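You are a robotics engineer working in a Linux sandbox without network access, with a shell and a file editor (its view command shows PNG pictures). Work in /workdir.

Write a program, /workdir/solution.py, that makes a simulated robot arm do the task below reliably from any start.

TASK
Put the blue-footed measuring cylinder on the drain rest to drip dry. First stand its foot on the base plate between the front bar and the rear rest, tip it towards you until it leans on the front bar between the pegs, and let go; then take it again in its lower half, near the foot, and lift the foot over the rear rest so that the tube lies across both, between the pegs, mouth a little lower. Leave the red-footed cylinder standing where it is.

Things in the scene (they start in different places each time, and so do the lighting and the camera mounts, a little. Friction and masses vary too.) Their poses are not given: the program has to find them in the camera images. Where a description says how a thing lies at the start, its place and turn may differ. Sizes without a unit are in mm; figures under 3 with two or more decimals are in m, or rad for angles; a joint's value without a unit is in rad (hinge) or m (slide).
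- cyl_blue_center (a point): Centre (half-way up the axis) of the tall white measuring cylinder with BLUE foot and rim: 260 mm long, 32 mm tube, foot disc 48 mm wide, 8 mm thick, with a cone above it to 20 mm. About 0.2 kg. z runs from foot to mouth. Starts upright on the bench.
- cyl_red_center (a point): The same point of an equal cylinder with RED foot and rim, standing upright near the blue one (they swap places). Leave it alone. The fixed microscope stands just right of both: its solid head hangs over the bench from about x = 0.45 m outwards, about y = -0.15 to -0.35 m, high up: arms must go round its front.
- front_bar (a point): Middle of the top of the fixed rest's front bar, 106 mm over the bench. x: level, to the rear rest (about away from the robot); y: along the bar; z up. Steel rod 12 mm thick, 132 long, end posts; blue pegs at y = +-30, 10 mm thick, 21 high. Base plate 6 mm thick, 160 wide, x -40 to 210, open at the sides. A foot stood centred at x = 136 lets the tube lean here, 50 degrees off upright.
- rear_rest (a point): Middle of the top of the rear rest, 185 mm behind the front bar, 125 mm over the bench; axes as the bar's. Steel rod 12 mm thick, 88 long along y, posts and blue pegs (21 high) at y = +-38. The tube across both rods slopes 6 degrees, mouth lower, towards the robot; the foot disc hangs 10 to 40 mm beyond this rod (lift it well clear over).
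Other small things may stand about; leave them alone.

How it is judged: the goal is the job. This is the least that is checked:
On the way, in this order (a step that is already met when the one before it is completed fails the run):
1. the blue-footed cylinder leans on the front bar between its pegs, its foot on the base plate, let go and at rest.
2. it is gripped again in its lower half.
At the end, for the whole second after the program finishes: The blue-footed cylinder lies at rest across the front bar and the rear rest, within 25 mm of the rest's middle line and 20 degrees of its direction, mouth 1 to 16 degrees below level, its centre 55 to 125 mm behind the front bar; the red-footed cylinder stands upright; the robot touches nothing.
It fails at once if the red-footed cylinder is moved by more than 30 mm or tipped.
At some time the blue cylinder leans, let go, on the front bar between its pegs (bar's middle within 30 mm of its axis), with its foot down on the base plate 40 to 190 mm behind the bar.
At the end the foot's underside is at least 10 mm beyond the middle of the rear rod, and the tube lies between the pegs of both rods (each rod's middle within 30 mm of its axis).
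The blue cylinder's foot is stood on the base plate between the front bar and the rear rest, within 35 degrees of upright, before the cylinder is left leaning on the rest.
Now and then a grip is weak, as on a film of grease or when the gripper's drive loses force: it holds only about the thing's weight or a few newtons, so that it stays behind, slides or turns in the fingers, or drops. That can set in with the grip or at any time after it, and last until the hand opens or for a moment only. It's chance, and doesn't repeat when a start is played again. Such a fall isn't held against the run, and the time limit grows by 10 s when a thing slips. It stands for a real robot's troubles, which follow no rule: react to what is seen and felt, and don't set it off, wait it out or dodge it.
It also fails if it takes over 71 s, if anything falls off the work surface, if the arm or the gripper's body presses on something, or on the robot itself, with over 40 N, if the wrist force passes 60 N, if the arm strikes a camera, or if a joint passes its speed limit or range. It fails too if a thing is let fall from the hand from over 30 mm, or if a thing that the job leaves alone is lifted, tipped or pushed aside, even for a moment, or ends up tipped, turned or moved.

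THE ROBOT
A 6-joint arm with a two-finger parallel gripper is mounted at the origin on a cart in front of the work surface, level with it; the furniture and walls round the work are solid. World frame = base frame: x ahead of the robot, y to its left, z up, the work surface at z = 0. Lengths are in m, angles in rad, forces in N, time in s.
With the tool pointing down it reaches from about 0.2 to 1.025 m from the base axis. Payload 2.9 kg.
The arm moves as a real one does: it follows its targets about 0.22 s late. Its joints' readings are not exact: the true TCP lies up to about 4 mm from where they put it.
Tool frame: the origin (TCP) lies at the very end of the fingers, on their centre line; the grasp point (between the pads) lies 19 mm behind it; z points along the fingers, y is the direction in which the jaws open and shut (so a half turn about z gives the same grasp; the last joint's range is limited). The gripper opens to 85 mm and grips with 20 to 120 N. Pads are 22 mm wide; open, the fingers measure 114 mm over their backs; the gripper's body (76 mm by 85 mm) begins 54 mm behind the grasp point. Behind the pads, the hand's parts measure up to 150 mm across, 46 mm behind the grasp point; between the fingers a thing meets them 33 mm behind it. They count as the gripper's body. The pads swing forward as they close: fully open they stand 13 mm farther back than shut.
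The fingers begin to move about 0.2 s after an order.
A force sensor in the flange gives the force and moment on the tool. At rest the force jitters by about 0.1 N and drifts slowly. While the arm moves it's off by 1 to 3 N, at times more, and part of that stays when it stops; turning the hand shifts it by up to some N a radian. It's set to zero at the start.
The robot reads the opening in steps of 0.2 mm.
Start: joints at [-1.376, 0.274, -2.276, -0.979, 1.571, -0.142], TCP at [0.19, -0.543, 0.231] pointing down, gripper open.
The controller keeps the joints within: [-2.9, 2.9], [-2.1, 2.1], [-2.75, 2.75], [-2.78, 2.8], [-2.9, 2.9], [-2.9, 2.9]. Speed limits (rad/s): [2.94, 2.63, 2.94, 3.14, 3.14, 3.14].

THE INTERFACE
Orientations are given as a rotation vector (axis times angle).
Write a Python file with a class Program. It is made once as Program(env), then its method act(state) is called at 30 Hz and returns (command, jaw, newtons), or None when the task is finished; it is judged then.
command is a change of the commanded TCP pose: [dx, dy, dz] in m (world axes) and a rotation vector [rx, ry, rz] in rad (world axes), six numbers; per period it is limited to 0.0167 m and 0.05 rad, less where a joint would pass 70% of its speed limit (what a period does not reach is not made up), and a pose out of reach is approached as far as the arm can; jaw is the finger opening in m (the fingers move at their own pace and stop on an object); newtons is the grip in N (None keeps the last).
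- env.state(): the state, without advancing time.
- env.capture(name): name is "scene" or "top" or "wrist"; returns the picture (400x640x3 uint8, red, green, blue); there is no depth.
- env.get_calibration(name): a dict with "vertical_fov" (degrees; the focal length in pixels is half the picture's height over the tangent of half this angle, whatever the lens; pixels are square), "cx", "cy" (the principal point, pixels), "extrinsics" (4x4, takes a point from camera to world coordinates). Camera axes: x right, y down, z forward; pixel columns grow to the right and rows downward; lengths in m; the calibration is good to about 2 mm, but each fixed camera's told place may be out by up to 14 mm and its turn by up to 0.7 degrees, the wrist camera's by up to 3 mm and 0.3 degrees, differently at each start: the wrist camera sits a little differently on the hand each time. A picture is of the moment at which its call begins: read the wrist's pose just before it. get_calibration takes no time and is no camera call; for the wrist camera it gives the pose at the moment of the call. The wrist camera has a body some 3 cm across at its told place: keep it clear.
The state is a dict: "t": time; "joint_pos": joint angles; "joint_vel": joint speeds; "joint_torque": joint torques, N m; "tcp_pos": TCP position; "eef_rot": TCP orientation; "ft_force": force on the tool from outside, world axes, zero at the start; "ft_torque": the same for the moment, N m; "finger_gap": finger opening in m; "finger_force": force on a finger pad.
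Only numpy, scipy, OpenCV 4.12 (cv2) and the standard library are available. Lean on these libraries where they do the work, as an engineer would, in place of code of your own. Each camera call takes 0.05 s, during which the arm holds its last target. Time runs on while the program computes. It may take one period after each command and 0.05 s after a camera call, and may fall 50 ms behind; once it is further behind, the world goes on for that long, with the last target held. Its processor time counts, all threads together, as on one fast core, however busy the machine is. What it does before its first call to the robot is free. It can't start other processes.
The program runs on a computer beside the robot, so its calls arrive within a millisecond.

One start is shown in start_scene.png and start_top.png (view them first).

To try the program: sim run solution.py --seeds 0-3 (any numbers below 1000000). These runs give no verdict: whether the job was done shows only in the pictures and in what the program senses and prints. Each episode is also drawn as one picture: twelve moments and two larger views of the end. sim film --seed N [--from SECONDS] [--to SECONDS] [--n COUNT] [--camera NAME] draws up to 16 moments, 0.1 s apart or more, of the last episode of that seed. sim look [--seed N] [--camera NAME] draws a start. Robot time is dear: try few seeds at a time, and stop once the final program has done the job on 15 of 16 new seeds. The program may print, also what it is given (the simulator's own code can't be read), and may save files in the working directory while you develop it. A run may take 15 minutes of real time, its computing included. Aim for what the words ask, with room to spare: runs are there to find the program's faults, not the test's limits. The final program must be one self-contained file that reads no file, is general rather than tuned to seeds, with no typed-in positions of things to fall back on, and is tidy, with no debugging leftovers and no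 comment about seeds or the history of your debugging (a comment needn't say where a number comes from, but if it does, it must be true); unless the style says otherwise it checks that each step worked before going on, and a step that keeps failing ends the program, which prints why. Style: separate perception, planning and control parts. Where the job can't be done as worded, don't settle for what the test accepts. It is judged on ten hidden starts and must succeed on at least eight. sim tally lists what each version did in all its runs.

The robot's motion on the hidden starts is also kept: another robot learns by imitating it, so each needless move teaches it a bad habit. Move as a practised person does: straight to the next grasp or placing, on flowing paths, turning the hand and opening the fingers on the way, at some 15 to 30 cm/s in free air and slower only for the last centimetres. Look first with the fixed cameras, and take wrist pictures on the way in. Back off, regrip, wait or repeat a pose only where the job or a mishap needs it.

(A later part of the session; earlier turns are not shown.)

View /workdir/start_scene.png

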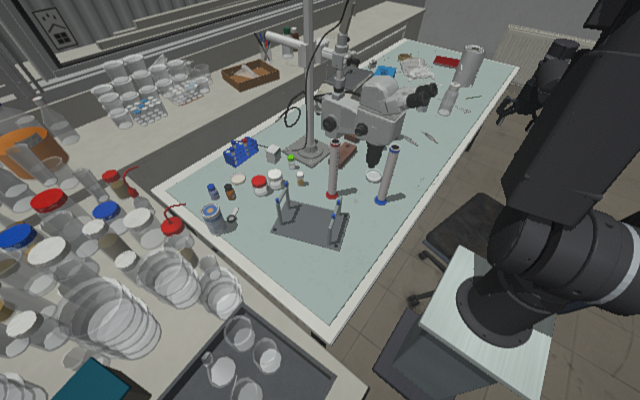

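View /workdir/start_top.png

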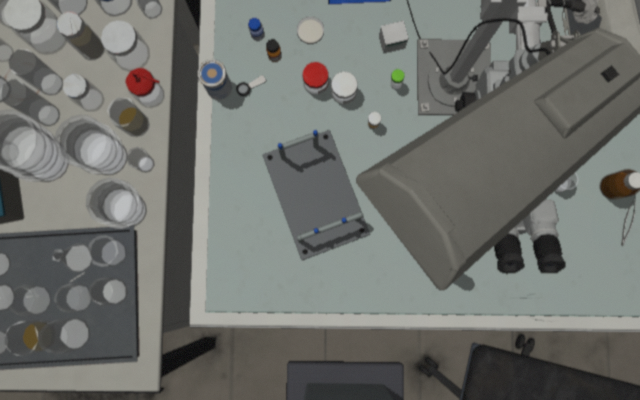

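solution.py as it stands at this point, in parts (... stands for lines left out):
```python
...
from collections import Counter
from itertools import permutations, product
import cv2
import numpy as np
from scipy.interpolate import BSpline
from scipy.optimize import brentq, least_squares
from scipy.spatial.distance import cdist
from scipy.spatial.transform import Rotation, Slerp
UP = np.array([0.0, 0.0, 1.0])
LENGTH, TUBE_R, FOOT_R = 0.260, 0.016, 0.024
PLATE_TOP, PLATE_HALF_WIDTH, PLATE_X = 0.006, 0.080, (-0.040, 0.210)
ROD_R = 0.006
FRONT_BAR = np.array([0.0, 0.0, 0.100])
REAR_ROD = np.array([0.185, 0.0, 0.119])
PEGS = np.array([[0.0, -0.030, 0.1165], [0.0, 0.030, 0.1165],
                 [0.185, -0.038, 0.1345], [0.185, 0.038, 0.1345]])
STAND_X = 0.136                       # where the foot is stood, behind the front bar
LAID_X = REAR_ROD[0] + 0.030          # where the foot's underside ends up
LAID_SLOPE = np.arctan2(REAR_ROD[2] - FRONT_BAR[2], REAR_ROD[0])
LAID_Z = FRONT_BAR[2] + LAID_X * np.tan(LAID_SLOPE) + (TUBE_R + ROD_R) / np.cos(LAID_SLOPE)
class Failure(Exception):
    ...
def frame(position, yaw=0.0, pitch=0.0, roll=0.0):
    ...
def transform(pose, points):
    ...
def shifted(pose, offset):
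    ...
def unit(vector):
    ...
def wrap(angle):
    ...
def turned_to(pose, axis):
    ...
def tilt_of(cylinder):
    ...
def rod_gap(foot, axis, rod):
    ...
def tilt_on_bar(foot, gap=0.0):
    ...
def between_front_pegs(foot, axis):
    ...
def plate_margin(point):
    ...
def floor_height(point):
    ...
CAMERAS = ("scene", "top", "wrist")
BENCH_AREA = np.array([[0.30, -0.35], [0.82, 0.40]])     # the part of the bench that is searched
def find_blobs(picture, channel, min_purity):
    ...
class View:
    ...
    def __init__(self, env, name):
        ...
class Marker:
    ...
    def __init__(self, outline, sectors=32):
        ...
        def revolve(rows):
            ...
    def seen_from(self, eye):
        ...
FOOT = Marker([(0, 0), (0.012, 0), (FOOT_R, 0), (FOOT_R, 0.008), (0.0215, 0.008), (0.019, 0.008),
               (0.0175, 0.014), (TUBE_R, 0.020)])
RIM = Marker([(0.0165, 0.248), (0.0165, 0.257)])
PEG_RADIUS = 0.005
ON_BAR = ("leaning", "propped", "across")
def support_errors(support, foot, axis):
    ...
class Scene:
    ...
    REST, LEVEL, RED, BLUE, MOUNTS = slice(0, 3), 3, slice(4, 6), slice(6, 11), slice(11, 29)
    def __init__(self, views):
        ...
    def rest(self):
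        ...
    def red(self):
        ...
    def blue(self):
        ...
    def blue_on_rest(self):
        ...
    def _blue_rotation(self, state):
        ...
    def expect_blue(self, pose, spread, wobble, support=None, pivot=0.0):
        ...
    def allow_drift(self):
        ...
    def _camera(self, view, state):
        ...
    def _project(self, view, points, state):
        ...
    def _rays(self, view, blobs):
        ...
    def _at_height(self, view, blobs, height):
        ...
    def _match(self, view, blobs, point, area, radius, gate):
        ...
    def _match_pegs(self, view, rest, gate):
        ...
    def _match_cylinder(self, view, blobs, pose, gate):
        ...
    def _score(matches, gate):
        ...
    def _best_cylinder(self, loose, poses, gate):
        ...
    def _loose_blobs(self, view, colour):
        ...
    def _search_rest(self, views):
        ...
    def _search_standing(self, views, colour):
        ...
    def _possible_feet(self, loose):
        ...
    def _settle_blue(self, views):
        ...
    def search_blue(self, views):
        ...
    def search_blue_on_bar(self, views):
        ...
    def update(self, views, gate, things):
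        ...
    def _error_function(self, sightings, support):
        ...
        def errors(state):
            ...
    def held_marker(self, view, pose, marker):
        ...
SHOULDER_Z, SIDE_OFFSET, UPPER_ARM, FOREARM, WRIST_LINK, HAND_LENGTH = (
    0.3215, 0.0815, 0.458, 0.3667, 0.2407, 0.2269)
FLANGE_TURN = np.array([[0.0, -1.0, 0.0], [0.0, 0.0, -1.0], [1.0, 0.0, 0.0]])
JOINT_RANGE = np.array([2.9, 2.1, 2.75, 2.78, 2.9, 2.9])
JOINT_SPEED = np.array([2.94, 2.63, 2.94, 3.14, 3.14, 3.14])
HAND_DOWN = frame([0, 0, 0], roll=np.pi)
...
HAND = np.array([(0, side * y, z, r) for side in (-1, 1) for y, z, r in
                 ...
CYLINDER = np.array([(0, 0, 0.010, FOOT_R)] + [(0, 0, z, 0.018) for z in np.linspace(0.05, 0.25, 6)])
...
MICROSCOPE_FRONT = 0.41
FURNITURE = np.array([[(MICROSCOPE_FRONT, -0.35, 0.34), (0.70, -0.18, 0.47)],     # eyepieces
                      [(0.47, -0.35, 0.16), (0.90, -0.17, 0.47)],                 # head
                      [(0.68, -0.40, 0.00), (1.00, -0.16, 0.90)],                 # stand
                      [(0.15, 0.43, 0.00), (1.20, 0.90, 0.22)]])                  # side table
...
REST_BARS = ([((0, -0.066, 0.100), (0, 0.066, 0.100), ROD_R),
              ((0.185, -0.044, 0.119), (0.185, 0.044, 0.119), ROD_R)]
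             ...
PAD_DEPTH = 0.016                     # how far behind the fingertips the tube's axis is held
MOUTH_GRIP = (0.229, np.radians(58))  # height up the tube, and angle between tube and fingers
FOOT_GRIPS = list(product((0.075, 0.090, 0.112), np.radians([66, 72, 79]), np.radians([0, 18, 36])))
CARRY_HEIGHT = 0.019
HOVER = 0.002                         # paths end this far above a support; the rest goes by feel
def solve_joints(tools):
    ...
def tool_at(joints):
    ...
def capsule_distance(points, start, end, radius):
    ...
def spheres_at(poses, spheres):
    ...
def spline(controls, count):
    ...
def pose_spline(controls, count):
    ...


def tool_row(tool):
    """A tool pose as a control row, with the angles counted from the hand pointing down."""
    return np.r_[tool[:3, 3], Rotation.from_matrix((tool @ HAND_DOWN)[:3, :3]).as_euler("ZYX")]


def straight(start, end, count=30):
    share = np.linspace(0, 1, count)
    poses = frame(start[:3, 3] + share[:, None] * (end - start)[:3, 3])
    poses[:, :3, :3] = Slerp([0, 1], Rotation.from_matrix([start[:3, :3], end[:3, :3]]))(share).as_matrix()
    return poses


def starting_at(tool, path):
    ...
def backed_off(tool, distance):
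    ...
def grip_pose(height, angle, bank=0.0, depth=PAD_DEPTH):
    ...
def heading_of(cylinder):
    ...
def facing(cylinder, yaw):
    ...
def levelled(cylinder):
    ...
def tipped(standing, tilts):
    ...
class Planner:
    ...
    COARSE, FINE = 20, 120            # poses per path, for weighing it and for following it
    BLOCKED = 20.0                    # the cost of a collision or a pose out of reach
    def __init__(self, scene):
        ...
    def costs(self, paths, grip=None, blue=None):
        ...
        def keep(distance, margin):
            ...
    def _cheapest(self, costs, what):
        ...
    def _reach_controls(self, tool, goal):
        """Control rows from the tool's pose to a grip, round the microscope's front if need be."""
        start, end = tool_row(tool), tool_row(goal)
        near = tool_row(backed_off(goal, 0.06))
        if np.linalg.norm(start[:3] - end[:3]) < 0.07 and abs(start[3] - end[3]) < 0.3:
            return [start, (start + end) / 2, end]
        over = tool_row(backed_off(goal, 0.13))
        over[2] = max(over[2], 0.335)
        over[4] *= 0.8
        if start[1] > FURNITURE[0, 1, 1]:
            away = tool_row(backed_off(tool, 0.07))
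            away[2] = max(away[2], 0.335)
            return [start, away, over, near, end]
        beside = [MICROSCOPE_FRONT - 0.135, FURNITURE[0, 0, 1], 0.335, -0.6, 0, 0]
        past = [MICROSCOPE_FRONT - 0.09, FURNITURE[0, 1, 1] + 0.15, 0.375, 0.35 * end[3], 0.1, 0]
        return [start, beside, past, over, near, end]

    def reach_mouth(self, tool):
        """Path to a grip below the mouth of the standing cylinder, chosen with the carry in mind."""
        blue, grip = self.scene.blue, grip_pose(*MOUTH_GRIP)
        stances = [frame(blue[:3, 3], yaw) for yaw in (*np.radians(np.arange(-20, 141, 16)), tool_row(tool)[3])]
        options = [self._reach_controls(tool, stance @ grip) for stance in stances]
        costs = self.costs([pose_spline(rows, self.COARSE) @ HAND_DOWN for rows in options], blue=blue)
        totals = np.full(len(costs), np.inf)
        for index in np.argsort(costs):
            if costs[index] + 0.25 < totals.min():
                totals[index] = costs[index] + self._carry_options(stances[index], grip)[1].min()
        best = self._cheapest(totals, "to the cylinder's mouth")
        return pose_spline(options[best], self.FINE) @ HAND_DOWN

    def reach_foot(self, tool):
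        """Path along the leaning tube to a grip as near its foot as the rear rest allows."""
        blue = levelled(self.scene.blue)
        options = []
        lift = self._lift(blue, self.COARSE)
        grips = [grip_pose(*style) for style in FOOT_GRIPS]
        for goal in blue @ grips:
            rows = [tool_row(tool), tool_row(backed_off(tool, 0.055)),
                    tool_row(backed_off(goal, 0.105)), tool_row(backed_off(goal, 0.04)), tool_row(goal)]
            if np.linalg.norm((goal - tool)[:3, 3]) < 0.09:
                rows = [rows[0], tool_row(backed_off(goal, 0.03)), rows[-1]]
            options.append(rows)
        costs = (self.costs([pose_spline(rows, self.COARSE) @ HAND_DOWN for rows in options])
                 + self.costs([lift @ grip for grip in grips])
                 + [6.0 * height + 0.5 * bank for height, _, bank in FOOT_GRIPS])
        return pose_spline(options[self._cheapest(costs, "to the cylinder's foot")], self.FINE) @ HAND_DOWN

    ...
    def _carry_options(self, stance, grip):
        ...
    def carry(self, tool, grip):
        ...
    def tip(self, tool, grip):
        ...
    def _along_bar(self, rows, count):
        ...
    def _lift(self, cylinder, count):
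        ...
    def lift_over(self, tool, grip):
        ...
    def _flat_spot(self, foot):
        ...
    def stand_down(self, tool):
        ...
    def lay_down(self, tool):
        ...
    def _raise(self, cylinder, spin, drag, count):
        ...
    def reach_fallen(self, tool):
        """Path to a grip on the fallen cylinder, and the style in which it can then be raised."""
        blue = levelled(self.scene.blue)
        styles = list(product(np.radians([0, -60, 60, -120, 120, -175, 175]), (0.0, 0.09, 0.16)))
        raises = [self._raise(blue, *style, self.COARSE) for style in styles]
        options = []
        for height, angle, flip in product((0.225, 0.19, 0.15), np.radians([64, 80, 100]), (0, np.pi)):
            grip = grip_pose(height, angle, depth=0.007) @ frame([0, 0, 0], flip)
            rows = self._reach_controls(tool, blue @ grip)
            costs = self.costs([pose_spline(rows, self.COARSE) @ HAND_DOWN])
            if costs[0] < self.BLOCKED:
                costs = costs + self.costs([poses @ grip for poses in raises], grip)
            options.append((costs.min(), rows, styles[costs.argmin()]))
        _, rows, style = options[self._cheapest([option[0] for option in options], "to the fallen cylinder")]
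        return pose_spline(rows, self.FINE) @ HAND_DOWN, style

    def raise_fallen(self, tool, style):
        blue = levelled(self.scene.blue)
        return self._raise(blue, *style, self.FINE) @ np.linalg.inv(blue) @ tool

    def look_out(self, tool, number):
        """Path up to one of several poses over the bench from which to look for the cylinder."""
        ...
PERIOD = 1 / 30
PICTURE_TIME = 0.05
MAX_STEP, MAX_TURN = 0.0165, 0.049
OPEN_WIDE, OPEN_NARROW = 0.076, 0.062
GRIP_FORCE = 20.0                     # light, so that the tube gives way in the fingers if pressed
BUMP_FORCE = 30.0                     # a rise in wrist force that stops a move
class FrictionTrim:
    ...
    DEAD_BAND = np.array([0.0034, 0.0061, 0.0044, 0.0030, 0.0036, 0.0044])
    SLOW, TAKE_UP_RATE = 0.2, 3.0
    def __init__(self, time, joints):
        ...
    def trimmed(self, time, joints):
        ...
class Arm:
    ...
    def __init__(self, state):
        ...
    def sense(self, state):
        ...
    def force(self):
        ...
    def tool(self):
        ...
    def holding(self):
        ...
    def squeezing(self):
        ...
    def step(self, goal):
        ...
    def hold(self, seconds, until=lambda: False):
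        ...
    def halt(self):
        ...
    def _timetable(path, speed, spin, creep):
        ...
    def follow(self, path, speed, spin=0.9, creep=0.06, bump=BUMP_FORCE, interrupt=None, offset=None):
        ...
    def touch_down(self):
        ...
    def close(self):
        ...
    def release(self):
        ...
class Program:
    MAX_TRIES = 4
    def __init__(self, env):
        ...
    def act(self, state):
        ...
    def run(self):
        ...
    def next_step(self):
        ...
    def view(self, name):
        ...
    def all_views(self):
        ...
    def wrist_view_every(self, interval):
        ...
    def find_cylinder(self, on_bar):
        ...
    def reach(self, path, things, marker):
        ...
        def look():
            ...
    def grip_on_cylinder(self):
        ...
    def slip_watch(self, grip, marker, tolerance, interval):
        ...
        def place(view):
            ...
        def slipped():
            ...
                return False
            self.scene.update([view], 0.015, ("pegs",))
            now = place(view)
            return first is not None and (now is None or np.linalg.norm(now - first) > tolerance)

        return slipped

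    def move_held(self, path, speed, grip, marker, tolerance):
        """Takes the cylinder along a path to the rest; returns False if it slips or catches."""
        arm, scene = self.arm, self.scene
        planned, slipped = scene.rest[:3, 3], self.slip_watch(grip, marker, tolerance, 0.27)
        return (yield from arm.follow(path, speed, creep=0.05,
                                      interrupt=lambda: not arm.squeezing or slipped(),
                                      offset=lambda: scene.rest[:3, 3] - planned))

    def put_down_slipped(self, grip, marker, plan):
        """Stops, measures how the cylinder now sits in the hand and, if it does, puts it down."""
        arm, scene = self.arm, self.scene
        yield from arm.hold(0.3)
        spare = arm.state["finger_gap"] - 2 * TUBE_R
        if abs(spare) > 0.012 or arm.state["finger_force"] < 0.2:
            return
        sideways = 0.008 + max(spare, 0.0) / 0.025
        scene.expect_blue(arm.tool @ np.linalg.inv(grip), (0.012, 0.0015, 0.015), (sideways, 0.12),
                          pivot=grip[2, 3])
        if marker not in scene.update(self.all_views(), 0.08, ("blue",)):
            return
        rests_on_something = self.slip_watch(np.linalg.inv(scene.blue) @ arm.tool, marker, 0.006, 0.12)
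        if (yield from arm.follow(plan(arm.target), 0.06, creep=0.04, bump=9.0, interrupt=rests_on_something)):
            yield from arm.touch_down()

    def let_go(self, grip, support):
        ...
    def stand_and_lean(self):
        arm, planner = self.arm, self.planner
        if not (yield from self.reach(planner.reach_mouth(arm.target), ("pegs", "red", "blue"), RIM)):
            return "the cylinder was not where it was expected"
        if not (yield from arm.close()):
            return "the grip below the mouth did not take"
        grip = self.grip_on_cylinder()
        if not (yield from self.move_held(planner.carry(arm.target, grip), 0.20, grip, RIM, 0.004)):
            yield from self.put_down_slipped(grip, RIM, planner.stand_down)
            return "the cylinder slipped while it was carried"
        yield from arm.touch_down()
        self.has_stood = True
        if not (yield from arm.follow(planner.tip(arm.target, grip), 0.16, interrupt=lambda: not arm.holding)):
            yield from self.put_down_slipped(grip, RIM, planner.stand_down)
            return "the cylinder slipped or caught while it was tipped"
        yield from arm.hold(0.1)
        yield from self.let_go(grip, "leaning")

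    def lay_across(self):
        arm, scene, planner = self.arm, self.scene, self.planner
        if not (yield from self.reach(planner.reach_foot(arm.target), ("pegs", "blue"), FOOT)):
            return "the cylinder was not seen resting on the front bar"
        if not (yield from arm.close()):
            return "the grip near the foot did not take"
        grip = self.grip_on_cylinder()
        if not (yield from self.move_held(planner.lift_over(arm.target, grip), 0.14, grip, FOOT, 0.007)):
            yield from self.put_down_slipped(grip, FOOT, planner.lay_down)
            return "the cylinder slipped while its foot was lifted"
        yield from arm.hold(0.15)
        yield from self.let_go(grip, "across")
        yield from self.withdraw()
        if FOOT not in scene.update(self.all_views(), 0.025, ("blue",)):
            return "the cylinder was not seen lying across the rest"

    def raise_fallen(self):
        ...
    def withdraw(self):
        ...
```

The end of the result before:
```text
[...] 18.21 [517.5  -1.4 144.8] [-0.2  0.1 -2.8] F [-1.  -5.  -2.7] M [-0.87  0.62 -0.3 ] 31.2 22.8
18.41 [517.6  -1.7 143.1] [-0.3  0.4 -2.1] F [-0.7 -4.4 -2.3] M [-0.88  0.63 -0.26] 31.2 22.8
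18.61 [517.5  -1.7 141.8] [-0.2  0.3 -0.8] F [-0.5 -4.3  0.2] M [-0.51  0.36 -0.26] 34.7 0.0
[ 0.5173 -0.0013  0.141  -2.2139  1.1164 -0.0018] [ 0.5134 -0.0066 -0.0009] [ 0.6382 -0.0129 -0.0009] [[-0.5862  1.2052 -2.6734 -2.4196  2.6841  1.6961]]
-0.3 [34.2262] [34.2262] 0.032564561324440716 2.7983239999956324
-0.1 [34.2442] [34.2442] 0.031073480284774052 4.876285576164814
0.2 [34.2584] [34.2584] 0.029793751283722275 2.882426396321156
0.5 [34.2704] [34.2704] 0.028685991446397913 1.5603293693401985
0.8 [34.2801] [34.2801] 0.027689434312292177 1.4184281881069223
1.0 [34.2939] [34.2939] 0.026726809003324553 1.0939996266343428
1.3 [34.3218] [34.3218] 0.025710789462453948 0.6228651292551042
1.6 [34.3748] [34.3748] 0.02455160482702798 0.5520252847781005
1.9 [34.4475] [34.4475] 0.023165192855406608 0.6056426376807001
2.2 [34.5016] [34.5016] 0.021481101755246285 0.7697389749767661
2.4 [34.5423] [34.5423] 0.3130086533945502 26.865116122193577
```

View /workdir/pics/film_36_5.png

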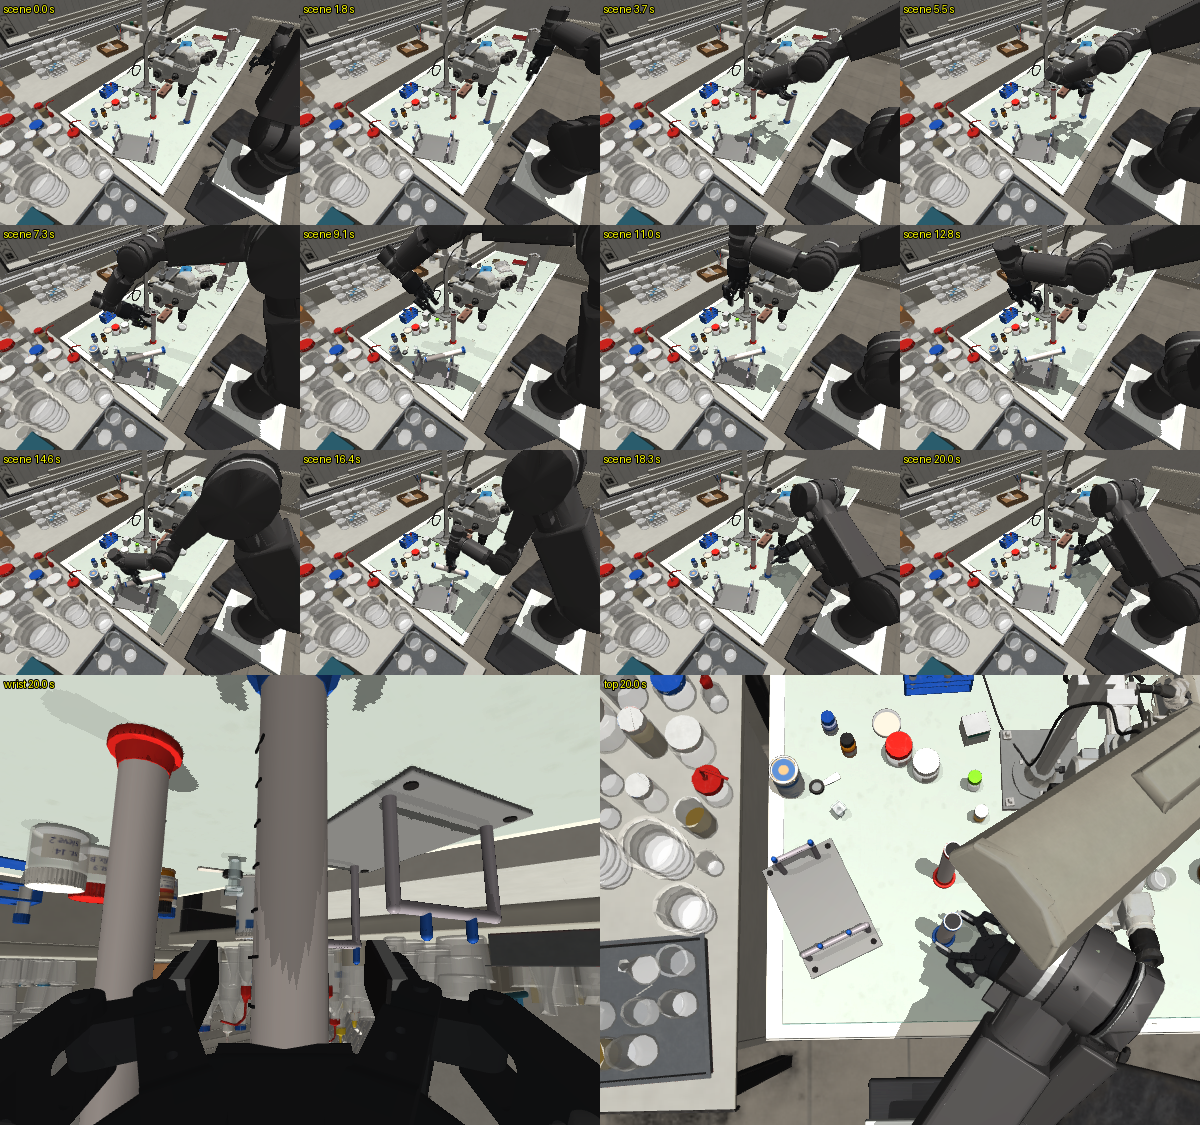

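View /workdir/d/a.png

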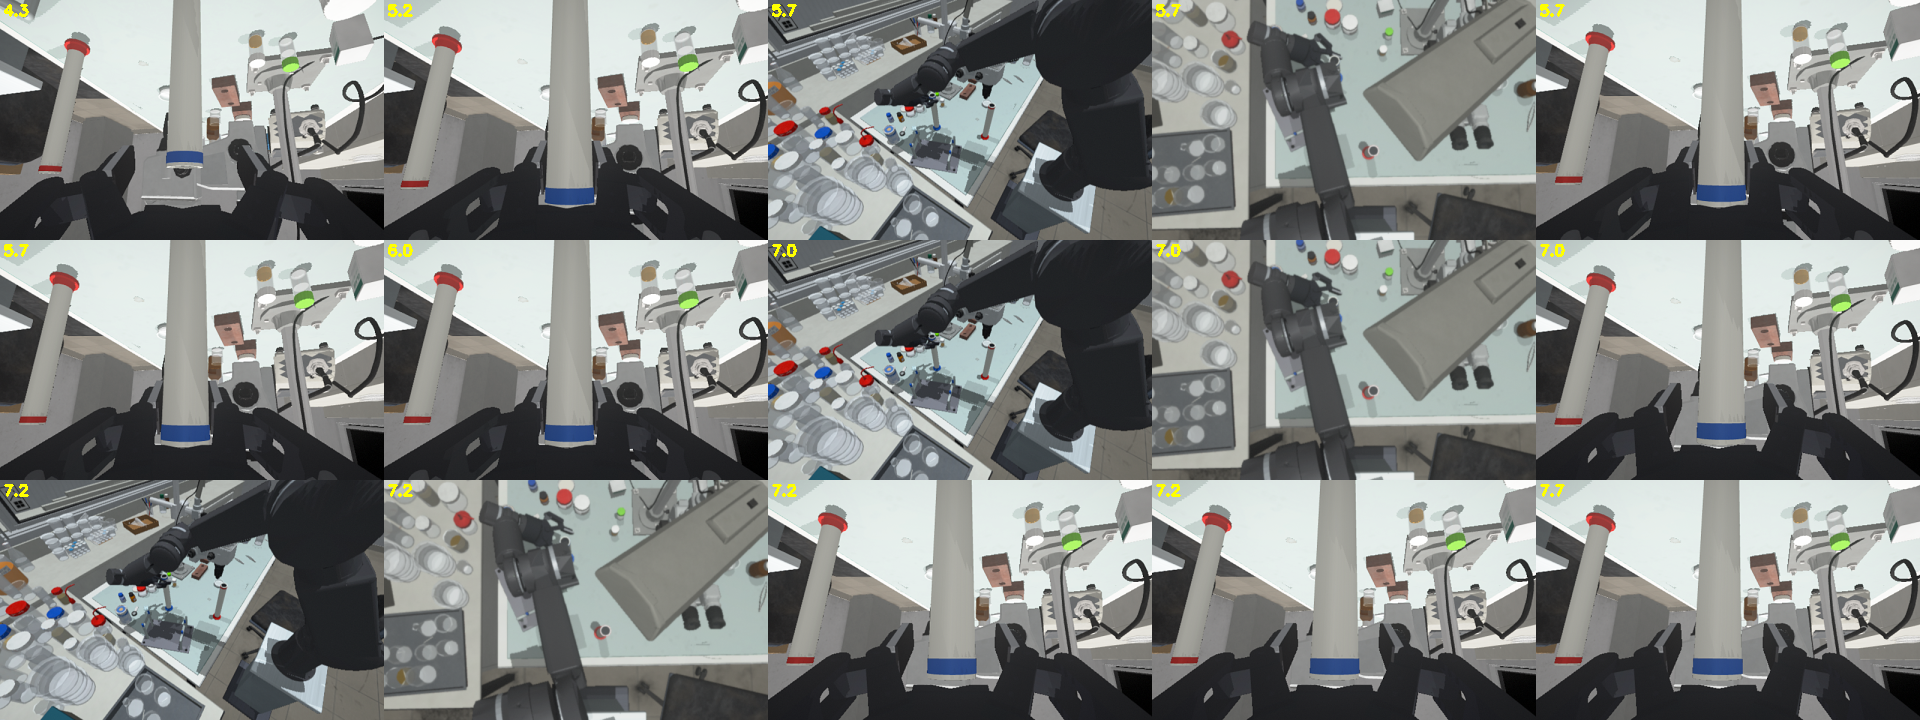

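```bash
cd /workdir; python3 - <<'E'
s=open('solution.py').read()
def rep(a,b):
    global s
    assert s.count(a)==1,a
    s=s.replace(a,b)
def between(a,b,new):
    global s
    i=s.index(a);j=s.index(b,i) if b else len(s);s=s[:i]+new+s[j:]
between("    def reach_mouth","    def reach_foot",'''    def _mouth_options(self, tool, blue):
        """Ways to a grip below the standing cylinder's mouth, costed with the carry that follows."""
        grip = grip_pose(*MOUTH_GRIP)
        yaws = (*np.radians(np.arange(-20, 141, 16)), tool_row(tool)[3])
        stances = [frame(blue[:3, 3], yaw) for yaw in yaws]
        options = [self._reach_controls(tool, stance @ grip) for stance in stances]
        costs = self.costs([tool_spline(rows, self.COARSE) for rows in options], blue=blue)
        totals = np.full(len(costs), self.BLOCKED)
        for index in np.argsort(costs):
            if costs[index] + 0.25 < totals.min():
                totals[index] = costs[index] + self._carry_options(stances[index], grip)[1].min()
        return options, totals

    def reach_mouth(self, tool):
        options, costs = self._mouth_options(tool, self.scene.blue)
        return tool_spline(options[self._cheapest(costs, "to the cylinder's mouth")], self.FINE)

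''')
between("            if costs[0] < self.BLOCKED:","    def raise_fallen(self, tool",'''            if cost < self.BLOCKED:
                costs = cost + self.costs([poses @ grip for poses in raises], grip)
                options += [(costs[i], rows, grip, i) for i in np.flatnonzero(costs < self.BLOCKED)]
        for _, rows, grip, i in sorted(options, key=lambda option: option[0])[:40]:
            standing = raises[i][-1]
            if self._mouth_options(standing @ grip, standing)[1].min() < self.BLOCKED:
                return tool_spline(rows, self.FINE), styles[i]
        raise Failure("no clear way to pick up the fallen cylinder")

''')
rep("            costs = self.costs([pose_spline(rows, self.COARSE) @ HAND_DOWN])\n","            cost = self.costs([tool_spline(rows, self.COARSE)])[0]\n")
import re
s=re.sub(r"pose_spline\((.*), self\.(FINE|COARSE)\) @ HAND_DOWN",r"tool_spline(\1, self.\2)",s)
rep("def straight(",'''def tool_spline(controls, count):
    return pose_spline(controls, count) @ HAND_DOWN


def straight(''')
rep('''            away = tool_row(backed_off(tool, 0.07))
            away[2] = max(away[2], 0.335)
            return [start, away, over, near, end]
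''','''            away = tool_row(backed_off(tool, 0.05))
            above = np.r_[away[:2], max(away[2], 0.335), away[3], 0.5 * away[4], 0]
            return [start, *([away, above] if start[2] < 0.335 else []), over, near, end]
''')
between("    def move_held","    def put_down_slipped",'''    def move_held(self, plan, speed, grip, marker, tolerance):
        """Takes the cylinder along a planned path; returns False if it slips or catches.

        If the grip slackens, the hand stops; it goes on if the grip returns with nothing moved.
        """
        arm, scene = self.arm, self.scene
        slipped = self.slip_watch(grip, marker, tolerance, 0.27)
        for _ in range(2):
            planned = scene.rest[:3, 3]
            if (yield from arm.follow(plan(arm.target, grip), speed, creep=0.05,
                                      interrupt=lambda: not arm.squeezing or slipped(),
                                      offset=lambda: scene.rest[:3, 3] - planned)):
                return True
            slackened = not arm.squeezing
            yield from arm.hold(0.3)
            if not (slackened and arm.squeezing) or slipped():
                break
        return False

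''')
rep('''        """Stops, measures how the cylinder now sits in the hand and, if it does, puts it down."""
        arm, scene = self.arm, self.scene
        yield from arm.hold(0.3)
''','''        """Measures how the cylinder now sits in the hand and, if it still does, puts it down."""
        arm, scene = self.arm, self.scene
''')
rep("planner.carry(arm.target, grip), 0.20","planner.carry, 0.19")
rep("planner.lift_over(arm.target, grip), 0.14","planner.lift_over, 0.14")
rep('''            yield from self.put_down_slipped(grip, RIM, planner.stand_down)
            return "the cylinder slipped or''','''            yield from arm.hold(0.3)
            yield from self.put_down_slipped(grip, RIM, planner.stand_down)
            return "the cylinder slipped or''')
open('solution.py','w').write(s)
E
python3 -m dev.ly | sed -n '1p;$p'; cat solution.py | sed -n '560,1250p'
```

```text
no clear way to pick up the fallen cylinder
0 40 0.07476329803466797
    """Poses along a smooth curve through control rows (x, y, z, yaw, pitch, roll)."""
    rows = spline(controls, count)
    return frame(rows[:, :3], *rows[:, 3:].T)


def tool_row(tool):
    """A tool pose as a control row, with the angles counted from the hand pointing down."""
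    return np.r_[tool[:3, 3], Rotation.from_matrix((tool @ HAND_DOWN)[:3, :3]).as_euler("ZYX")]


def tool_spline(controls, count):
    return pose_spline(controls, count) @ HAND_DOWN


def straight(start, end, count=30):
    share = np.linspace(0, 1, count)
    poses = frame(start[:3, 3] + share[:, None] * (end - start)[:3, 3])
    poses[:, :3, :3] = Slerp([0, 1], Rotation.from_matrix([start[:3, :3], end[:3, :3]]))(share).as_matrix()
    return poses


def starting_at(tool, path):
    """The path bent so that it starts at the given pose and rejoins its course half-way."""
    fading = straight(np.linalg.inv(path[0]) @ tool, np.eye(4), len(path))
    return path @ fading[np.minimum(2 * np.arange(len(path)), len(path) - 1)]


def backed_off(tool, distance):
    return tool @ frame([0, 0, -distance])


def grip_pose(height, angle, bank=0.0, depth=PAD_DEPTH):
    """The tool's pose in the frame of the cylinder that it grips; bank turns it round the tube."""
    return frame([0, 0, height], bank, angle) @ HAND_DOWN @ frame([0, 0, depth])


def heading_of(cylinder):
    """The direction from the mouth to the foot, seen from above."""
    return np.arctan2(-cylinder[1, 2], -cylinder[0, 2])


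def facing(cylinder, yaw):
    """The same cylinder, turned about its axis until its y lies square to the direction yaw."""
    return turned_to(frame(cylinder[:3, 3], yaw, -tilt_of(cylinder)), cylinder[:3, 2])


def levelled(cylinder):
    """The same tilted cylinder with its y axis level."""
    return facing(cylinder, heading_of(cylinder))


def tipped(standing, tilts):
    """Poses of a cylinder rolled over the front edge of its foot."""
    return standing @ frame([-FOOT_R, 0, 0], pitch=-np.asarray(tilts)) @ frame([FOOT_R, 0, 0])


class Planner:
    """Makes tool paths from the scene's estimate and picks those with room to spare."""

    COARSE, FINE = 20, 120            # poses per path, for weighing it and for following it
    BLOCKED = 20.0                    # the cost of a collision or a pose out of reach

    def __init__(self, scene):
        self.scene = scene

    def costs(self, paths, grip=None, blue=None):
        """Travel plus penalties for tight spots; grip is given while the cylinder is carried."""
        paths = np.array(paths)
        tools = paths.reshape(-1, 4, 4)
        joints, (elbow, knee, wrist, left), excess = solve_joints(tools)
        links = np.stack([(2 * knee + wrist) / 3, (knee + 2 * wrist) / 3, knee, knee - 0.11 * left,
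                          (elbow + knee) / 2 - 0.08 * left, elbow - 0.11 * left], 1)
        hand = spheres_at(tools, HAND)
        arm = (links, np.array([0.042, 0.042, 0.055, 0.065, 0.055, 0.075]))
        low = [hand] if grip is None else [hand, spheres_at(tools @ np.linalg.inv(grip), CYLINDER)]
        red, into_rest = self.scene.red[:3, 3], np.linalg.inv(self.scene.rest)
        squeeze = np.zeros(len(tools))

        def keep(distance, margin):
            np.maximum(squeeze, 1 - distance.min(1) / margin, out=squeeze)

        shoulder = SHOULDER_Z * UP + SIDE_OFFSET * left
        keep(capsule_distance(hand[0], shoulder[:, None], elbow[:, None], 0.065) - hand[1], 0.050)
        keep(links[..., 2] - arm[1], 0.040)
        for centres, radii in low + [arm]:
            keep(capsule_distance(centres, red, red + 0.25 * UP, 0.020) - radii, 0.045)
            keep(capsule_distance(centres, 0 * UP, 0.25 * UP, 0.09) - radii, 0.020)
            for corner, opposite in FURNITURE:
                outside = np.maximum(corner - centres, centres - opposite)
                keep(np.linalg.norm(np.maximum(outside, 0), axis=-1) - radii, 0.030)
        for centres, radii in low:
            local = transform(into_rest, centres)
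            for bar in REST_BARS:
                keep(capsule_distance(local, *bar) - radii, 0.018)
        if blue is not None:
            keep(capsule_distance(hand[0], blue[:3, 3], transform(blue, 0.245 * UP), TUBE_R) - hand[1], 0.008)
        squeeze, excess = squeeze.reshape(len(paths), -1), excess.reshape(len(paths), -1)
        blocked = (squeeze > np.maximum(1.15, squeeze[:, :1] + 0.1)) | (excess > 0)
        penalty = (2.0 * squeeze ** 2 + self.BLOCKED * blocked).max(1)
        turning = np.abs(np.diff(joints.reshape(len(paths), -1, 6), axis=1)).max(2)
        travel = np.linalg.norm(np.diff(paths[..., :3, 3], axis=1), axis=2).sum(1)
        return travel + 0.08 * turning.sum(1) + penalty + self.BLOCKED * (turning.max(1) > 1.5)

    def _cheapest(self, costs, what):
        if np.min(costs) >= self.BLOCKED:
            raise Failure(f"no clear path {what}")
        return int(np.argmin(costs))

    # Reaching for the cylinder

    def _reach_controls(self, tool, goal):
        """Control rows from the tool's pose to a grip, round the microscope's front if need be."""
        start, end = tool_row(tool), tool_row(goal)
        near = tool_row(backed_off(goal, 0.06))
        if np.linalg.norm(start[:3] - end[:3]) < 0.07 and abs(start[3] - end[3]) < 0.3:
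            return [start, (start + end) / 2, end]
        over = tool_row(backed_off(goal, 0.13))
        over[2] = max(over[2], 0.335)
        over[4] *= 0.8
        if start[1] > FURNITURE[0, 1, 1]:
            away = tool_row(backed_off(tool, 0.05))
            above = np.r_[away[:2], max(away[2], 0.335), away[3], 0.5 * away[4], 0]
            return [start, *([away, above] if start[2] < 0.335 else []), over, near, end]
        beside = [MICROSCOPE_FRONT - 0.135, FURNITURE[0, 0, 1], 0.335, -0.6, 0, 0]
        past = [MICROSCOPE_FRONT - 0.09, FURNITURE[0, 1, 1] + 0.15, 0.375, 0.35 * end[3], 0.1, 0]
        return [start, beside, past, over, near, end]

    def _mouth_options(self, tool, blue):
        """Ways to a grip below the standing cylinder's mouth, costed with the carry that follows."""
        grip = grip_pose(*MOUTH_GRIP)
        yaws = (*np.radians(np.arange(-20, 141, 16)), tool_row(tool)[3])
        stances = [frame(blue[:3, 3], yaw) for yaw in yaws]
        options = [self._reach_controls(tool, stance @ grip) for stance in stances]
        costs = self.costs([tool_spline(rows, self.COARSE) for rows in options], blue=blue)
        totals = np.full(len(costs), self.BLOCKED)
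        for index in np.argsort(costs):
            if costs[index] + 0.25 < totals.min():
                totals[index] = costs[index] + self._carry_options(stances[index], grip)[1].min()
        return options, totals

    def reach_mouth(self, tool):
        options, costs = self._mouth_options(tool, self.scene.blue)
        return tool_spline(options[self._cheapest(costs, "to the cylinder's mouth")], self.FINE)

    def reach_foot(self, tool):
        """Path along the leaning tube to a grip as near its foot as the rear rest allows."""
        blue = levelled(self.scene.blue)
        options = []
        lift = self._lift(blue, self.COARSE)
        grips = [grip_pose(*style) for style in FOOT_GRIPS]
        for goal in blue @ grips:
            rows = [tool_row(tool), tool_row(backed_off(tool, 0.055)),
                    tool_row(backed_off(goal, 0.105)), tool_row(backed_off(goal, 0.04)), tool_row(goal)]
            if np.linalg.norm((goal - tool)[:3, 3]) < 0.09:
                rows = [rows[0], tool_row(backed_off(goal, 0.03)), rows[-1]]
            options.append(rows)
        costs = (self.costs([tool_spline(rows, self.COARSE) for rows in options])
                 + self.costs([lift @ grip for grip in grips])
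                 + [6.0 * height + 0.5 * bank for height, _, bank in FOOT_GRIPS])
        return tool_spline(options[self._cheapest(costs, "to the cylinder's foot")], self.FINE)

    # Moving it

    def _carry_options(self, stance, grip):
        """Ways of carrying the upright cylinder into the rest's open side, low ones preferred."""
        rest = self.scene.rest
        local = np.linalg.inv(rest) @ stance
        (x, y, z), yaw = local[:3, 3], np.arctan2(local[1, 0], local[0, 0])
        start, gate = np.array([x, y]), np.array([STAND_X - 0.015, np.clip(y, -0.085, 0.085)])
        aside = (gate - start)[::-1] * [-1, 1]
        styles = [*product([CARRY_HEIGHT], (0, -0.25, 0.25, -0.5, 0.5), (0.5, 0.1, 0.9)),
                  *product([0.075, 0.180], (0, -0.35, 0.35, 0.7), (0.2, 0.7))]
        options = []
        for height, swerve, turned in styles:
            height = max(height, z + 0.008)
            options.append([[x, y, z, yaw, 0, 0], [x, y, height + 0.002, yaw, 0, 0],
                            [*((start + gate) / 2 + swerve * aside), height, yaw * (1 - turned), 0, 0],
                            [*gate, height, 0.25 * yaw * (1 - turned), 0, 0],
                            [STAND_X, 0, (height + CARRY_HEIGHT) / 2, 0, 0, 0],
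                            [STAND_X, 0, PLATE_TOP + HOVER, 0, 0, 0]])
        costs = self.costs([rest @ pose_spline(rows, self.COARSE) @ grip for rows in options], grip)
        return options, costs + [2.0 * style[0] for style in styles]

    def carry(self, tool, grip):
        options, costs = self._carry_options(tool @ np.linalg.inv(grip), grip)
        rows = options[self._cheapest(costs, "from the cylinder to the rest")]
        return starting_at(tool, self.scene.rest @ pose_spline(rows, self.FINE) @ grip)

    def tip(self, tool, grip):
        """Path that rolls the standing cylinder over its foot's edge until it meets the front bar."""
        rest = self.scene.rest
        foot = (np.linalg.inv(rest) @ tool @ np.linalg.inv(grip))[:3, 3]
        standing = frame(foot, np.arctan2(foot[1], foot[0]))
        on_plate = frame([*foot[:2], PLATE_TOP])
        tilt = brentq(lambda t: rod_gap(*tipped(on_plate, t)[:3, [3, 2]].T, FRONT_BAR), 0.2, 1.3)
        return starting_at(tool, rest @ tipped(standing, np.linspace(0, tilt, self.FINE)) @ grip)

    def _along_bar(self, rows, count):
        """Cylinder poses that lead the foot along rows of (x, z, the tube's gap over the front bar)."""
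        x, z, gap = spline(rows, count).T
        feet = np.c_[x, 0 * x, z]
        return self.scene.rest @ frame(feet, pitch=-tilt_on_bar(feet, gap))

    def _lift(self, cylinder, count):
        x, _, z = (np.linalg.inv(self.scene.rest) @ cylinder)[:3, 3]
        clear_x, clear_z = REAR_ROD[0] - 0.040, REAR_ROD[2] + ROD_R + FOOT_R + 0.020
        rows = [(x, z, 0.0)]
        if x < REAR_ROD[0] and z < clear_z - 0.020:
            rows += [(min(x + 0.012, clear_x), 0.65 * z + 0.35 * clear_z, 0.004), (clear_x, clear_z, 0.008)]
        else:
            rows += [(x, clear_z, 0.004)]
        rows += [(LAID_X, clear_z + 0.004, 0.005), (LAID_X, LAID_Z + HOVER / 2, HOVER / 2)]
        return self._along_bar(rows, count)

    def lift_over(self, tool, grip):
        """Path that lifts the foot over the rear rod and ends with the tube just above both rods."""
        return starting_at(tool, self._lift(tool @ np.linalg.inv(grip), self.FINE) @ grip)

    # After a mishap

    def _flat_spot(self, foot):
        """A place near the foot where it can stand without straddling the plate's edge."""
        spot = transform(np.linalg.inv(self.scene.rest), foot)
        room = FOOT_R + 0.008
        if abs(plate_margin(spot)) < room:
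            on_top = plate_margin(spot) > 0 and spot[2] > PLATE_TOP / 2
            spot[1] = np.copysign(PLATE_HALF_WIDTH + (-room if on_top else room), spot[1])
        spot[2] = floor_height(spot) + HOVER
        return transform(self.scene.rest, spot)

    def stand_down(self, tool):
        """Path that rights the cylinder, which has slipped in the hand, and stands it down nearby."""
        blue = self.scene.blue
        upright = turned_to(blue, UP)
        upright[:3, 3] = self._flat_spot(blue[:3, 3])
        return straight(blue, upright) @ np.linalg.inv(blue) @ tool

    def lay_down(self, tool):
        """Path that puts the slipped foot down: on the rear rod if it is past it, else on the plate."""
        grip = np.linalg.inv(levelled(self.scene.blue)) @ tool
        x, _, z = self.scene.blue_on_rest[:3, 3]
        if z > REAR_ROD[2] and x > REAR_ROD[0] + 0.005:
            if grip[2, 3] > 0.055:
                return self.lift_over(tool, grip)
            return straight(tool, shifted(tool, -max(z - LAID_Z, 0.002) * UP))
        low_x, low_z = np.clip(x, STAND_X - 0.020, STAND_X - 0.005), PLATE_TOP + 0.019 + HOVER
        rows = [(x, z, 0.0), (min(x, STAND_X + 0.005), z, 0.0), (low_x, low_z, 0.0)]
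        return starting_at(tool, self._along_bar(rows, self.FINE) @ grip)

    def _raise(self, cylinder, spin, drag, count):
        """Cylinder poses that raise it on its foot's edge while spinning it about its axis.

        The foot is drawn `drag` towards where the mouth lay, which takes the hand the same way.
        """
        share, heading = np.linspace(0, 1, count), heading_of(cylinder)
        edge = transform(cylinder, [-FOOT_R, 0, 0]) + 0.003 * np.sqrt(share)[:, None] * UP
        poses = (frame(edge, heading, tilt_of(cylinder) * (share - 1))
                 @ frame([FOOT_R, 0, 0], spin * np.clip(1.4 * share - 0.4, 0, 1)))
        foot = poses[-1, :3, 3]
        spot = self._flat_spot(foot - drag * np.array([np.cos(heading), np.sin(heading), 0]))
        poses[:, :3, 3] += share[:, None] ** 2 * (spot - foot)
        poses[:, 2, 3] += 0.05 * drag * np.sin(np.pi * share)
        return poses

    def reach_fallen(self, tool):
        """Path to a grip on the fallen cylinder, and the style in which it can then be raised."""
        blue = levelled(self.scene.blue)
        styles = list(product(np.radians([0, -60, 60, -120, 120, -175, 175]), (0.0, 0.09, 0.16)))
        raises = [self._raise(blue, *style, self.COARSE) for style in styles]
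        options = []
        for height, angle, flip in product((0.225, 0.19, 0.15), np.radians([64, 80, 100]), (0, np.pi)):
            grip = grip_pose(height, angle, depth=0.007) @ frame([0, 0, 0], flip)
            rows = self._reach_controls(tool, blue @ grip)
            cost = self.costs([tool_spline(rows, self.COARSE)])[0]
            if cost < self.BLOCKED:
                costs = cost + self.costs([poses @ grip for poses in raises], grip)
                options += [(costs[i], rows, grip, i) for i in np.flatnonzero(costs < self.BLOCKED)]
        for _, rows, grip, i in sorted(options, key=lambda option: option[0])[:40]:
            standing = raises[i][-1]
            if self._mouth_options(standing @ grip, standing)[1].min() < self.BLOCKED:
                return tool_spline(rows, self.FINE), styles[i]
        raise Failure("no clear way to pick up the fallen cylinder")

    def raise_fallen(self, tool, style):
        blue = levelled(self.scene.blue)
        return self._raise(blue, *style, self.FINE) @ np.linalg.inv(blue) @ tool
< truncated lines 289-357 >
...8

    @property
    def squeezing(self):
        return self.holding and self.state["finger_force"] > 0.4 * GRIP_FORCE

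    def step(self, goal):
        """Commands a pose, as far as the controller takes it in one period; returns whether it did."""
        self.target = goal
        wanted, last = solve_joints(np.array([goal, self.commanded]))[0]
        joints = self.trim.trimmed(self.time, wanted)
        trimmed = tool_at(joints)
        shift = (trimmed - self.commanded)[:3, 3]
        turn = cv2.Rodrigues(trimmed[:3, :3] @ self.commanded[:3, :3].T)[0].ravel()
        share = 1 / max(1.0, np.linalg.norm(shift) / MAX_STEP, np.linalg.norm(turn) / MAX_TURN,
                        (np.abs(joints - last) / (0.65 * JOINT_SPEED * PERIOD)).max())
        self.commanded = shifted(self.commanded, share * shift)
        self.commanded[:3, :3] = cv2.Rodrigues(share * turn)[0] @ self.commanded[:3, :3]
        yield share * np.r_[shift, turn], self.jaw, GRIP_FORCE
        return share == 1.0

    def hold(self, seconds, until=lambda: False):
        end = self.time + seconds
        while self.time < end and not until():
            yield from self.step(self.target)

    def halt(self):
        """Calls the target back to where the hand is."""
        here = self.tool
        while not (yield from self.step(here)):
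            pass

    @staticmethod
    def _timetable(path, speed, spin, creep):
        """Times for the path's poses: ramps at both ends, and a slow last two centimetres."""
        steps = np.linalg.norm(np.diff(path[:, :3, 3], axis=0), axis=1)
        turns = Rotation.from_matrix(path[:, :3, :3])
        joints = np.abs(np.diff(solve_joints(path)[0], axis=0))
        speeds = np.minimum(speed, creep + 3.0 * np.maximum(steps[::-1].cumsum()[::-1] - 0.012, 0))
        spans = np.max([steps / speeds, (turns[1:] * turns[:-1].inv()).magnitude() / spin,
                        (joints / (0.42 * JOINT_SPEED)).max(1), np.full(len(steps), 1e-4)], 0)
        done = spans.cumsum() - spans / 2
        pace = np.minimum(1.0, np.sqrt(np.minimum(done / 0.17, (spans.sum() - done) / 0.08)))
        return np.r_[0, (spans / pace).cumsum()], turns

    def follow(self, path, speed, spin=0.9, creep=0.06, bump=BUMP_FORCE, interrupt=None, offset=None):
        """Runs along a path; returns False if a bump or interrupt() stopped it.

        offset() gives a shift of the path's end that is blended in on the way.
        """
        times, turns = self._timetable(path, speed, spin, creep)
        slerp = Slerp(times, turns)
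        clock, before, calm, shift = 0.0, self.time - PERIOD, self.force, np.zeros(3)
        while True:
            elapsed, before = min(self.time - before, 2.5 * PERIOD), self.time
            clock = min(clock + elapsed, times[-1])
            self.time_to_go = times[-1] - clock
            if offset:
                shift += (offset() - shift) * elapsed / np.clip(self.time_to_go, elapsed, 0.4)
            goal = frame(shift + [np.interp(clock, times, column) for column in path[:, :3, 3].T])
            goal[:3, :3] = slerp(clock).as_matrix()
            arrived = yield from self.step(goal)
            if np.linalg.norm(self.force - calm) > bump and np.linalg.norm(self.force) > np.linalg.norm(calm):
                yield from self.halt()
                return False
            if arrived and clock == times[-1]:
                return True
            if interrupt and interrupt():
                return False

    def touch_down(self):
        """Sinks the hand a few millimetres, until what it holds is borne from below."""
        start, free = self.target, self.force[2]
        for sunk in np.arange(1, 28) * 0.008 * PERIOD:
            if self.force[2] > free + 4.0:
                yield from self.step(shifted(start, ((self.tool - start)[2, 3] + 0.0015) * UP))
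                return
            free += 0.2 * (self.force[2] - free) if self.force[2] < free + 1.5 else 0.0
            yield from self.step(shifted(start, -sunk * UP))

    def close(self):
        """Shuts the fingers and waits until they stop; returns whether they squeeze the tube."""
        self.jaw = 0.0
        yield from self.hold(1.0, lambda: self.squeezing or self.state["finger_gap"] < 0.02)
        yield from self.hold(PERIOD)
        return self.squeezing

    def release(self):
        self.jaw = OPEN_NARROW
        loose = max(self.state["finger_gap"], 2 * TUBE_R) + 0.004
        yield from self.hold(1.0, lambda: self.state["finger_gap"] > loose)


# ---------------------------------------------------------------------------------- task

class Program:
    MAX_TRIES = 4

    def __init__(self, env):
        self.env = env
        self.arm = self.scene = self.planner = None
        self.last_picture = -np.inf
        self.has_stood = False
        self.steps = self.run()

    def act(self, state):
        self.arm = self.arm or Arm(state)
        self.arm.sense(state)
        try:
            return next(self.steps, None)
        except Failure as failure:
            print(f"Giving up: {failure}.")
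            return None

    def run(self):
        """Does whichever step the cylinder's pose calls for, until it lies across the rest."""
        self.scene = Scene([self.view("scene"), self.view("top")])
        self.planner = Planner(self.scene)
        tries = Counter()
        while step := self.next_step():
            tries[step] += 1
            if tries[step] > self.MAX_TRIES:
                raise Failure(f"the step '{step.__name__}' failed {self.MAX_TRIES} times")
            trouble = yield from step()
            if trouble:
                print(f"At {self.arm.time:.1f} s {trouble}; looking at the cylinder again.")
                yield from self.find_cylinder(on_bar=step == self.lay_across and tries[step] < 3)
        yield from self.withdraw()

    def next_step(self):
        foot, axis = self.scene.blue_on_rest[:3, [3, 2]].T
        support = self.scene.support
        if support == "standing":
            return self.stand_and_lean
        if support in ON_BAR and self.has_stood:
            laid = support == "across" and abs(foot[0] - LAID_X) < 0.010
            return None if laid else self.lay_across
        if abs(support_errors("lying", foot, axis)[0]) < 0.015:
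            return self.raise_fallen
        raise Failure("the cylinder is caught in a pose from which it cannot be taken")

    # Looking

    def view(self, name):
        view = View(self.env, name)
        self.arm.time += PICTURE_TIME
        self.last_picture = self.arm.time
        return view

    def all_views(self):
        return [self.view(name) for name in CAMERAS]

    def wrist_view_every(self, interval):
        if self.arm.time - self.last_picture < interval:
            return None
        self.scene.allow_drift()
        return self.view("wrist")

    def find_cylinder(self, on_bar):
        """Lets go and finds the cylinder at rest, moving the arm out of the way if need be."""
        arm, scene = self.arm, self.scene
        yield from arm.release()
        for lookout in range(4):
            before, misses = None, 0
            for _ in range(20):
                yield from arm.hold(0.15)
                views = self.all_views()
                found = scene.search_blue(views) or on_bar and scene.search_blue_on_bar(views)
                ends = transform(scene.blue, [0 * UP, LENGTH * UP]) if found else None
                if found and before is not None and np.abs(ends - before).max() < 0.005:
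                    return
                before, misses = ends, 0 if found else misses + 1
                if misses == 3:
                    break
            if lookout < 3:
                yield from arm.follow(self.planner.look_out(arm.target, lookout), 0.28, creep=0.28)
        raise Failure("the cylinder was not found at rest after a mishap")

    # Moves shared by the steps

    def reach(self, path, things, marker):
        """Goes to a grip, correcting it by wrist pictures; returns whether they confirmed it."""
        arm, scene = self.arm, self.scene
        spot = transform(np.linalg.inv(scene.blue), path[-1, :3, 3])[2] * UP
        planned, seen = transform(scene.blue, spot), set()

        def look():
            if 0.1 < arm.time_to_go < 2.4 and (view := self.wrist_view_every(0.27)):
                seen.update(scene.update([view], 0.025, things))
            return arm.time_to_go < 0.45 and marker not in seen

        arm.jaw = OPEN_WIDE
        if np.linalg.norm((path[-1] - path[0])[:3, 3]) < 0.1:
            seen.update(scene.update([self.view("wrist")], 0.025, things))
        return (yield from arm.follow(path, 0.28, interrupt=look,
                                      offset=lambda: transform(scene.blue, spot) - planned))

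    def grip_on_cylinder(self):
        """The tool's pose in the frame of the cylinder, which the fingers have centred."""
        tool = self.arm.tool
        held = np.linalg.inv(tool) @ self.scene.blue
        held = turned_to(held, held[:3, 2] * [1, 0, 1])
        held[1, 3] = 0.0
        blue = tool @ held
        yaw = tool_row(tool)[3] if self.scene.support == "standing" else heading_of(blue)
        return np.linalg.inv(facing(blue, yaw)) @ tool

    def slip_watch(self, grip, marker, tolerance, interval):
        """A check that says whether a marker on the held cylinder has since moved in the hand."""
        def place(view):
            return self.scene.held_marker(view, self.arm.tool @ np.linalg.inv(grip), marker)

        first = place(self.view("wrist"))

        def slipped():
            if not (view := self.wrist_view_every(interval)):
                return False
            self.scene.update([view], 0.015, ("pegs",))
            now = place(view)
            return first is not None and (now is None or np.linalg.norm(now - first) > tolerance)

        return slipped

    def move_held(self, plan, speed, grip, marker, tolerance):
        """Takes the cylinder along a planned path; returns False if it slips or catches.

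        If the grip slackens, the hand stops; it goes on if the grip returns with nothing moved.
        """
        arm, scene = self.arm, self.scene
        slipped = self.slip_watch(grip, marker, tolerance, 0.27)
        for _ in range(2):
            planned = scene.rest[:3, 3]
            if (yield from arm.follow(plan(arm.target, grip), speed, creep=0.05,
                                      interrupt=lambda: not arm.squeezing or slipped(),
                                      offset=lambda: scene.rest[:3, 3] - planned)):
                return True
            slackened = not arm.squeezing
            yield from arm.hold(0.3)
            if not (slackened and arm.squeezing) or slipped():
                break
        return False

    def put_down_slipped(self, grip, marker, plan):
        """Measures how the cylinder now sits in the hand and, if it still does, puts it down."""
        arm, scene = self.arm, self.scene
        spare = arm.state["finger_gap"] - 2 * TUBE_R
        if abs(spare) > 0.012 or arm.state["finger_force"] < 0.2:
            return
        sideways = 0.008 + max(spare, 0.0) / 0.025
        scene.expect_blue(arm.tool @ np.linalg.inv(grip), (0.012, 0.0015, 0.015), (sideways, 0.12),
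                          pivot=grip[2, 3])
        if marker not in scene.update(self.all_views(), 0.08, ("blue",)):
            return
        rests_on_something = self.slip_watch(np.linalg.inv(scene.blue) @ arm.tool, marker, 0.006, 0.12)
        if (yield from arm.follow(plan(arm.target), 0.06, creep=0.04, bump=9.0, interrupt=rests_on_something)):
            yield from arm.touch_down()

    def let_go(self, grip, support):
        yield from self.arm.release()
        self.scene.expect_blue(self.arm.tool @ np.linalg.inv(grip), 0.008, 0.04, support, LENGTH / 2)

    # The steps; each returns None, or what went wrong

    def stand_and_lean(self):
        arm, planner = self.arm, self.planner
        if not (yield from self.reach(planner.reach_mouth(arm.target), ("pegs", "red", "blue"), RIM)):
            return "the cylinder was not where it was expected"
        if not (yield from arm.close()):
            return "the grip below the mouth did not take"
        grip = self.grip_on_cylinder()
        if not (yield from self.move_held(planner.carry, 0.19, grip, RIM, 0.004)):
            yield from self.put_down_slipped(grip, RIM, planner.stand_down)
            return "the cylinder slipped while it was carried"
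        yield from arm.touch_down()
        self.has_stood = True
        if not (yield from arm.follow(planner.tip(arm.target, grip), 0.16, interrupt=lambda: not arm.holding)):
            yield from arm.hold(0.3)
            yield from self.put_down_slipped(grip, RIM, planner.stand_down)
            return "the cylinder slipped or caught while it was tipped"
        yield from arm.hold(0.1)
        yield from self.let_go(grip, "leaning")

    def lay_across(self):
        arm, scene, planner = self.arm, self.scene, self.planner
        if not (yield from self.reach(planner.reach_foot(arm.target), ("pegs", "blue"), FOOT)):
            return "the cylinder was not seen resting on the front bar"
        if not (yield from arm.close()):
            return "the grip near the foot did not take"
        grip = self.grip_on_cylinder()
        if not (yield from self.move_held(planner.lift_over, 0.14, grip, FOOT, 0.007)):
            yield from self.put_down_slipped(grip, FOOT, planner.lay_down)
            return "the cylinder slipped while its foot was lifted"
        yield from arm.hold(0.15)
        yield from self.let_go(grip, "across")
        yield from self.withdraw()
        if FOOT not in scene.update(self.all_views(), 0.025, ("blue",)):
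            return "the cylinder was not seen lying across the rest"

    def raise_fallen(self):
        arm = self.arm
        path, style = self.planner.reach_fallen(arm.target)
        if not (yield from self.reach(path, ("pegs", "blue"), RIM)):
            return "the fallen cylinder was not where it was expected"
        if not (yield from arm.close()):
            return "the grip on the fallen cylinder did not take"
        grip = np.linalg.inv(self.scene.blue) @ arm.tool
        if not (yield from arm.follow(self.planner.raise_fallen(arm.target, style), 0.16,
                                      interrupt=lambda: not arm.holding)):
            return "the cylinder slipped while it was raised"
        yield from arm.touch_down()
        yield from self.let_go(grip, "standing")

    def withdraw(self):
        """Backs the open hand away until it is well clear of the cylinder."""
        tool = self.arm.target
        distance = 0.07 - transform(np.linalg.inv(tool), transform(self.scene.blue, 0.08 * UP))[2]
        if distance > 0.02:
            yield from self.arm.follow(straight(tool, backed_off(tool, distance)), 0.2, creep=0.2)
```

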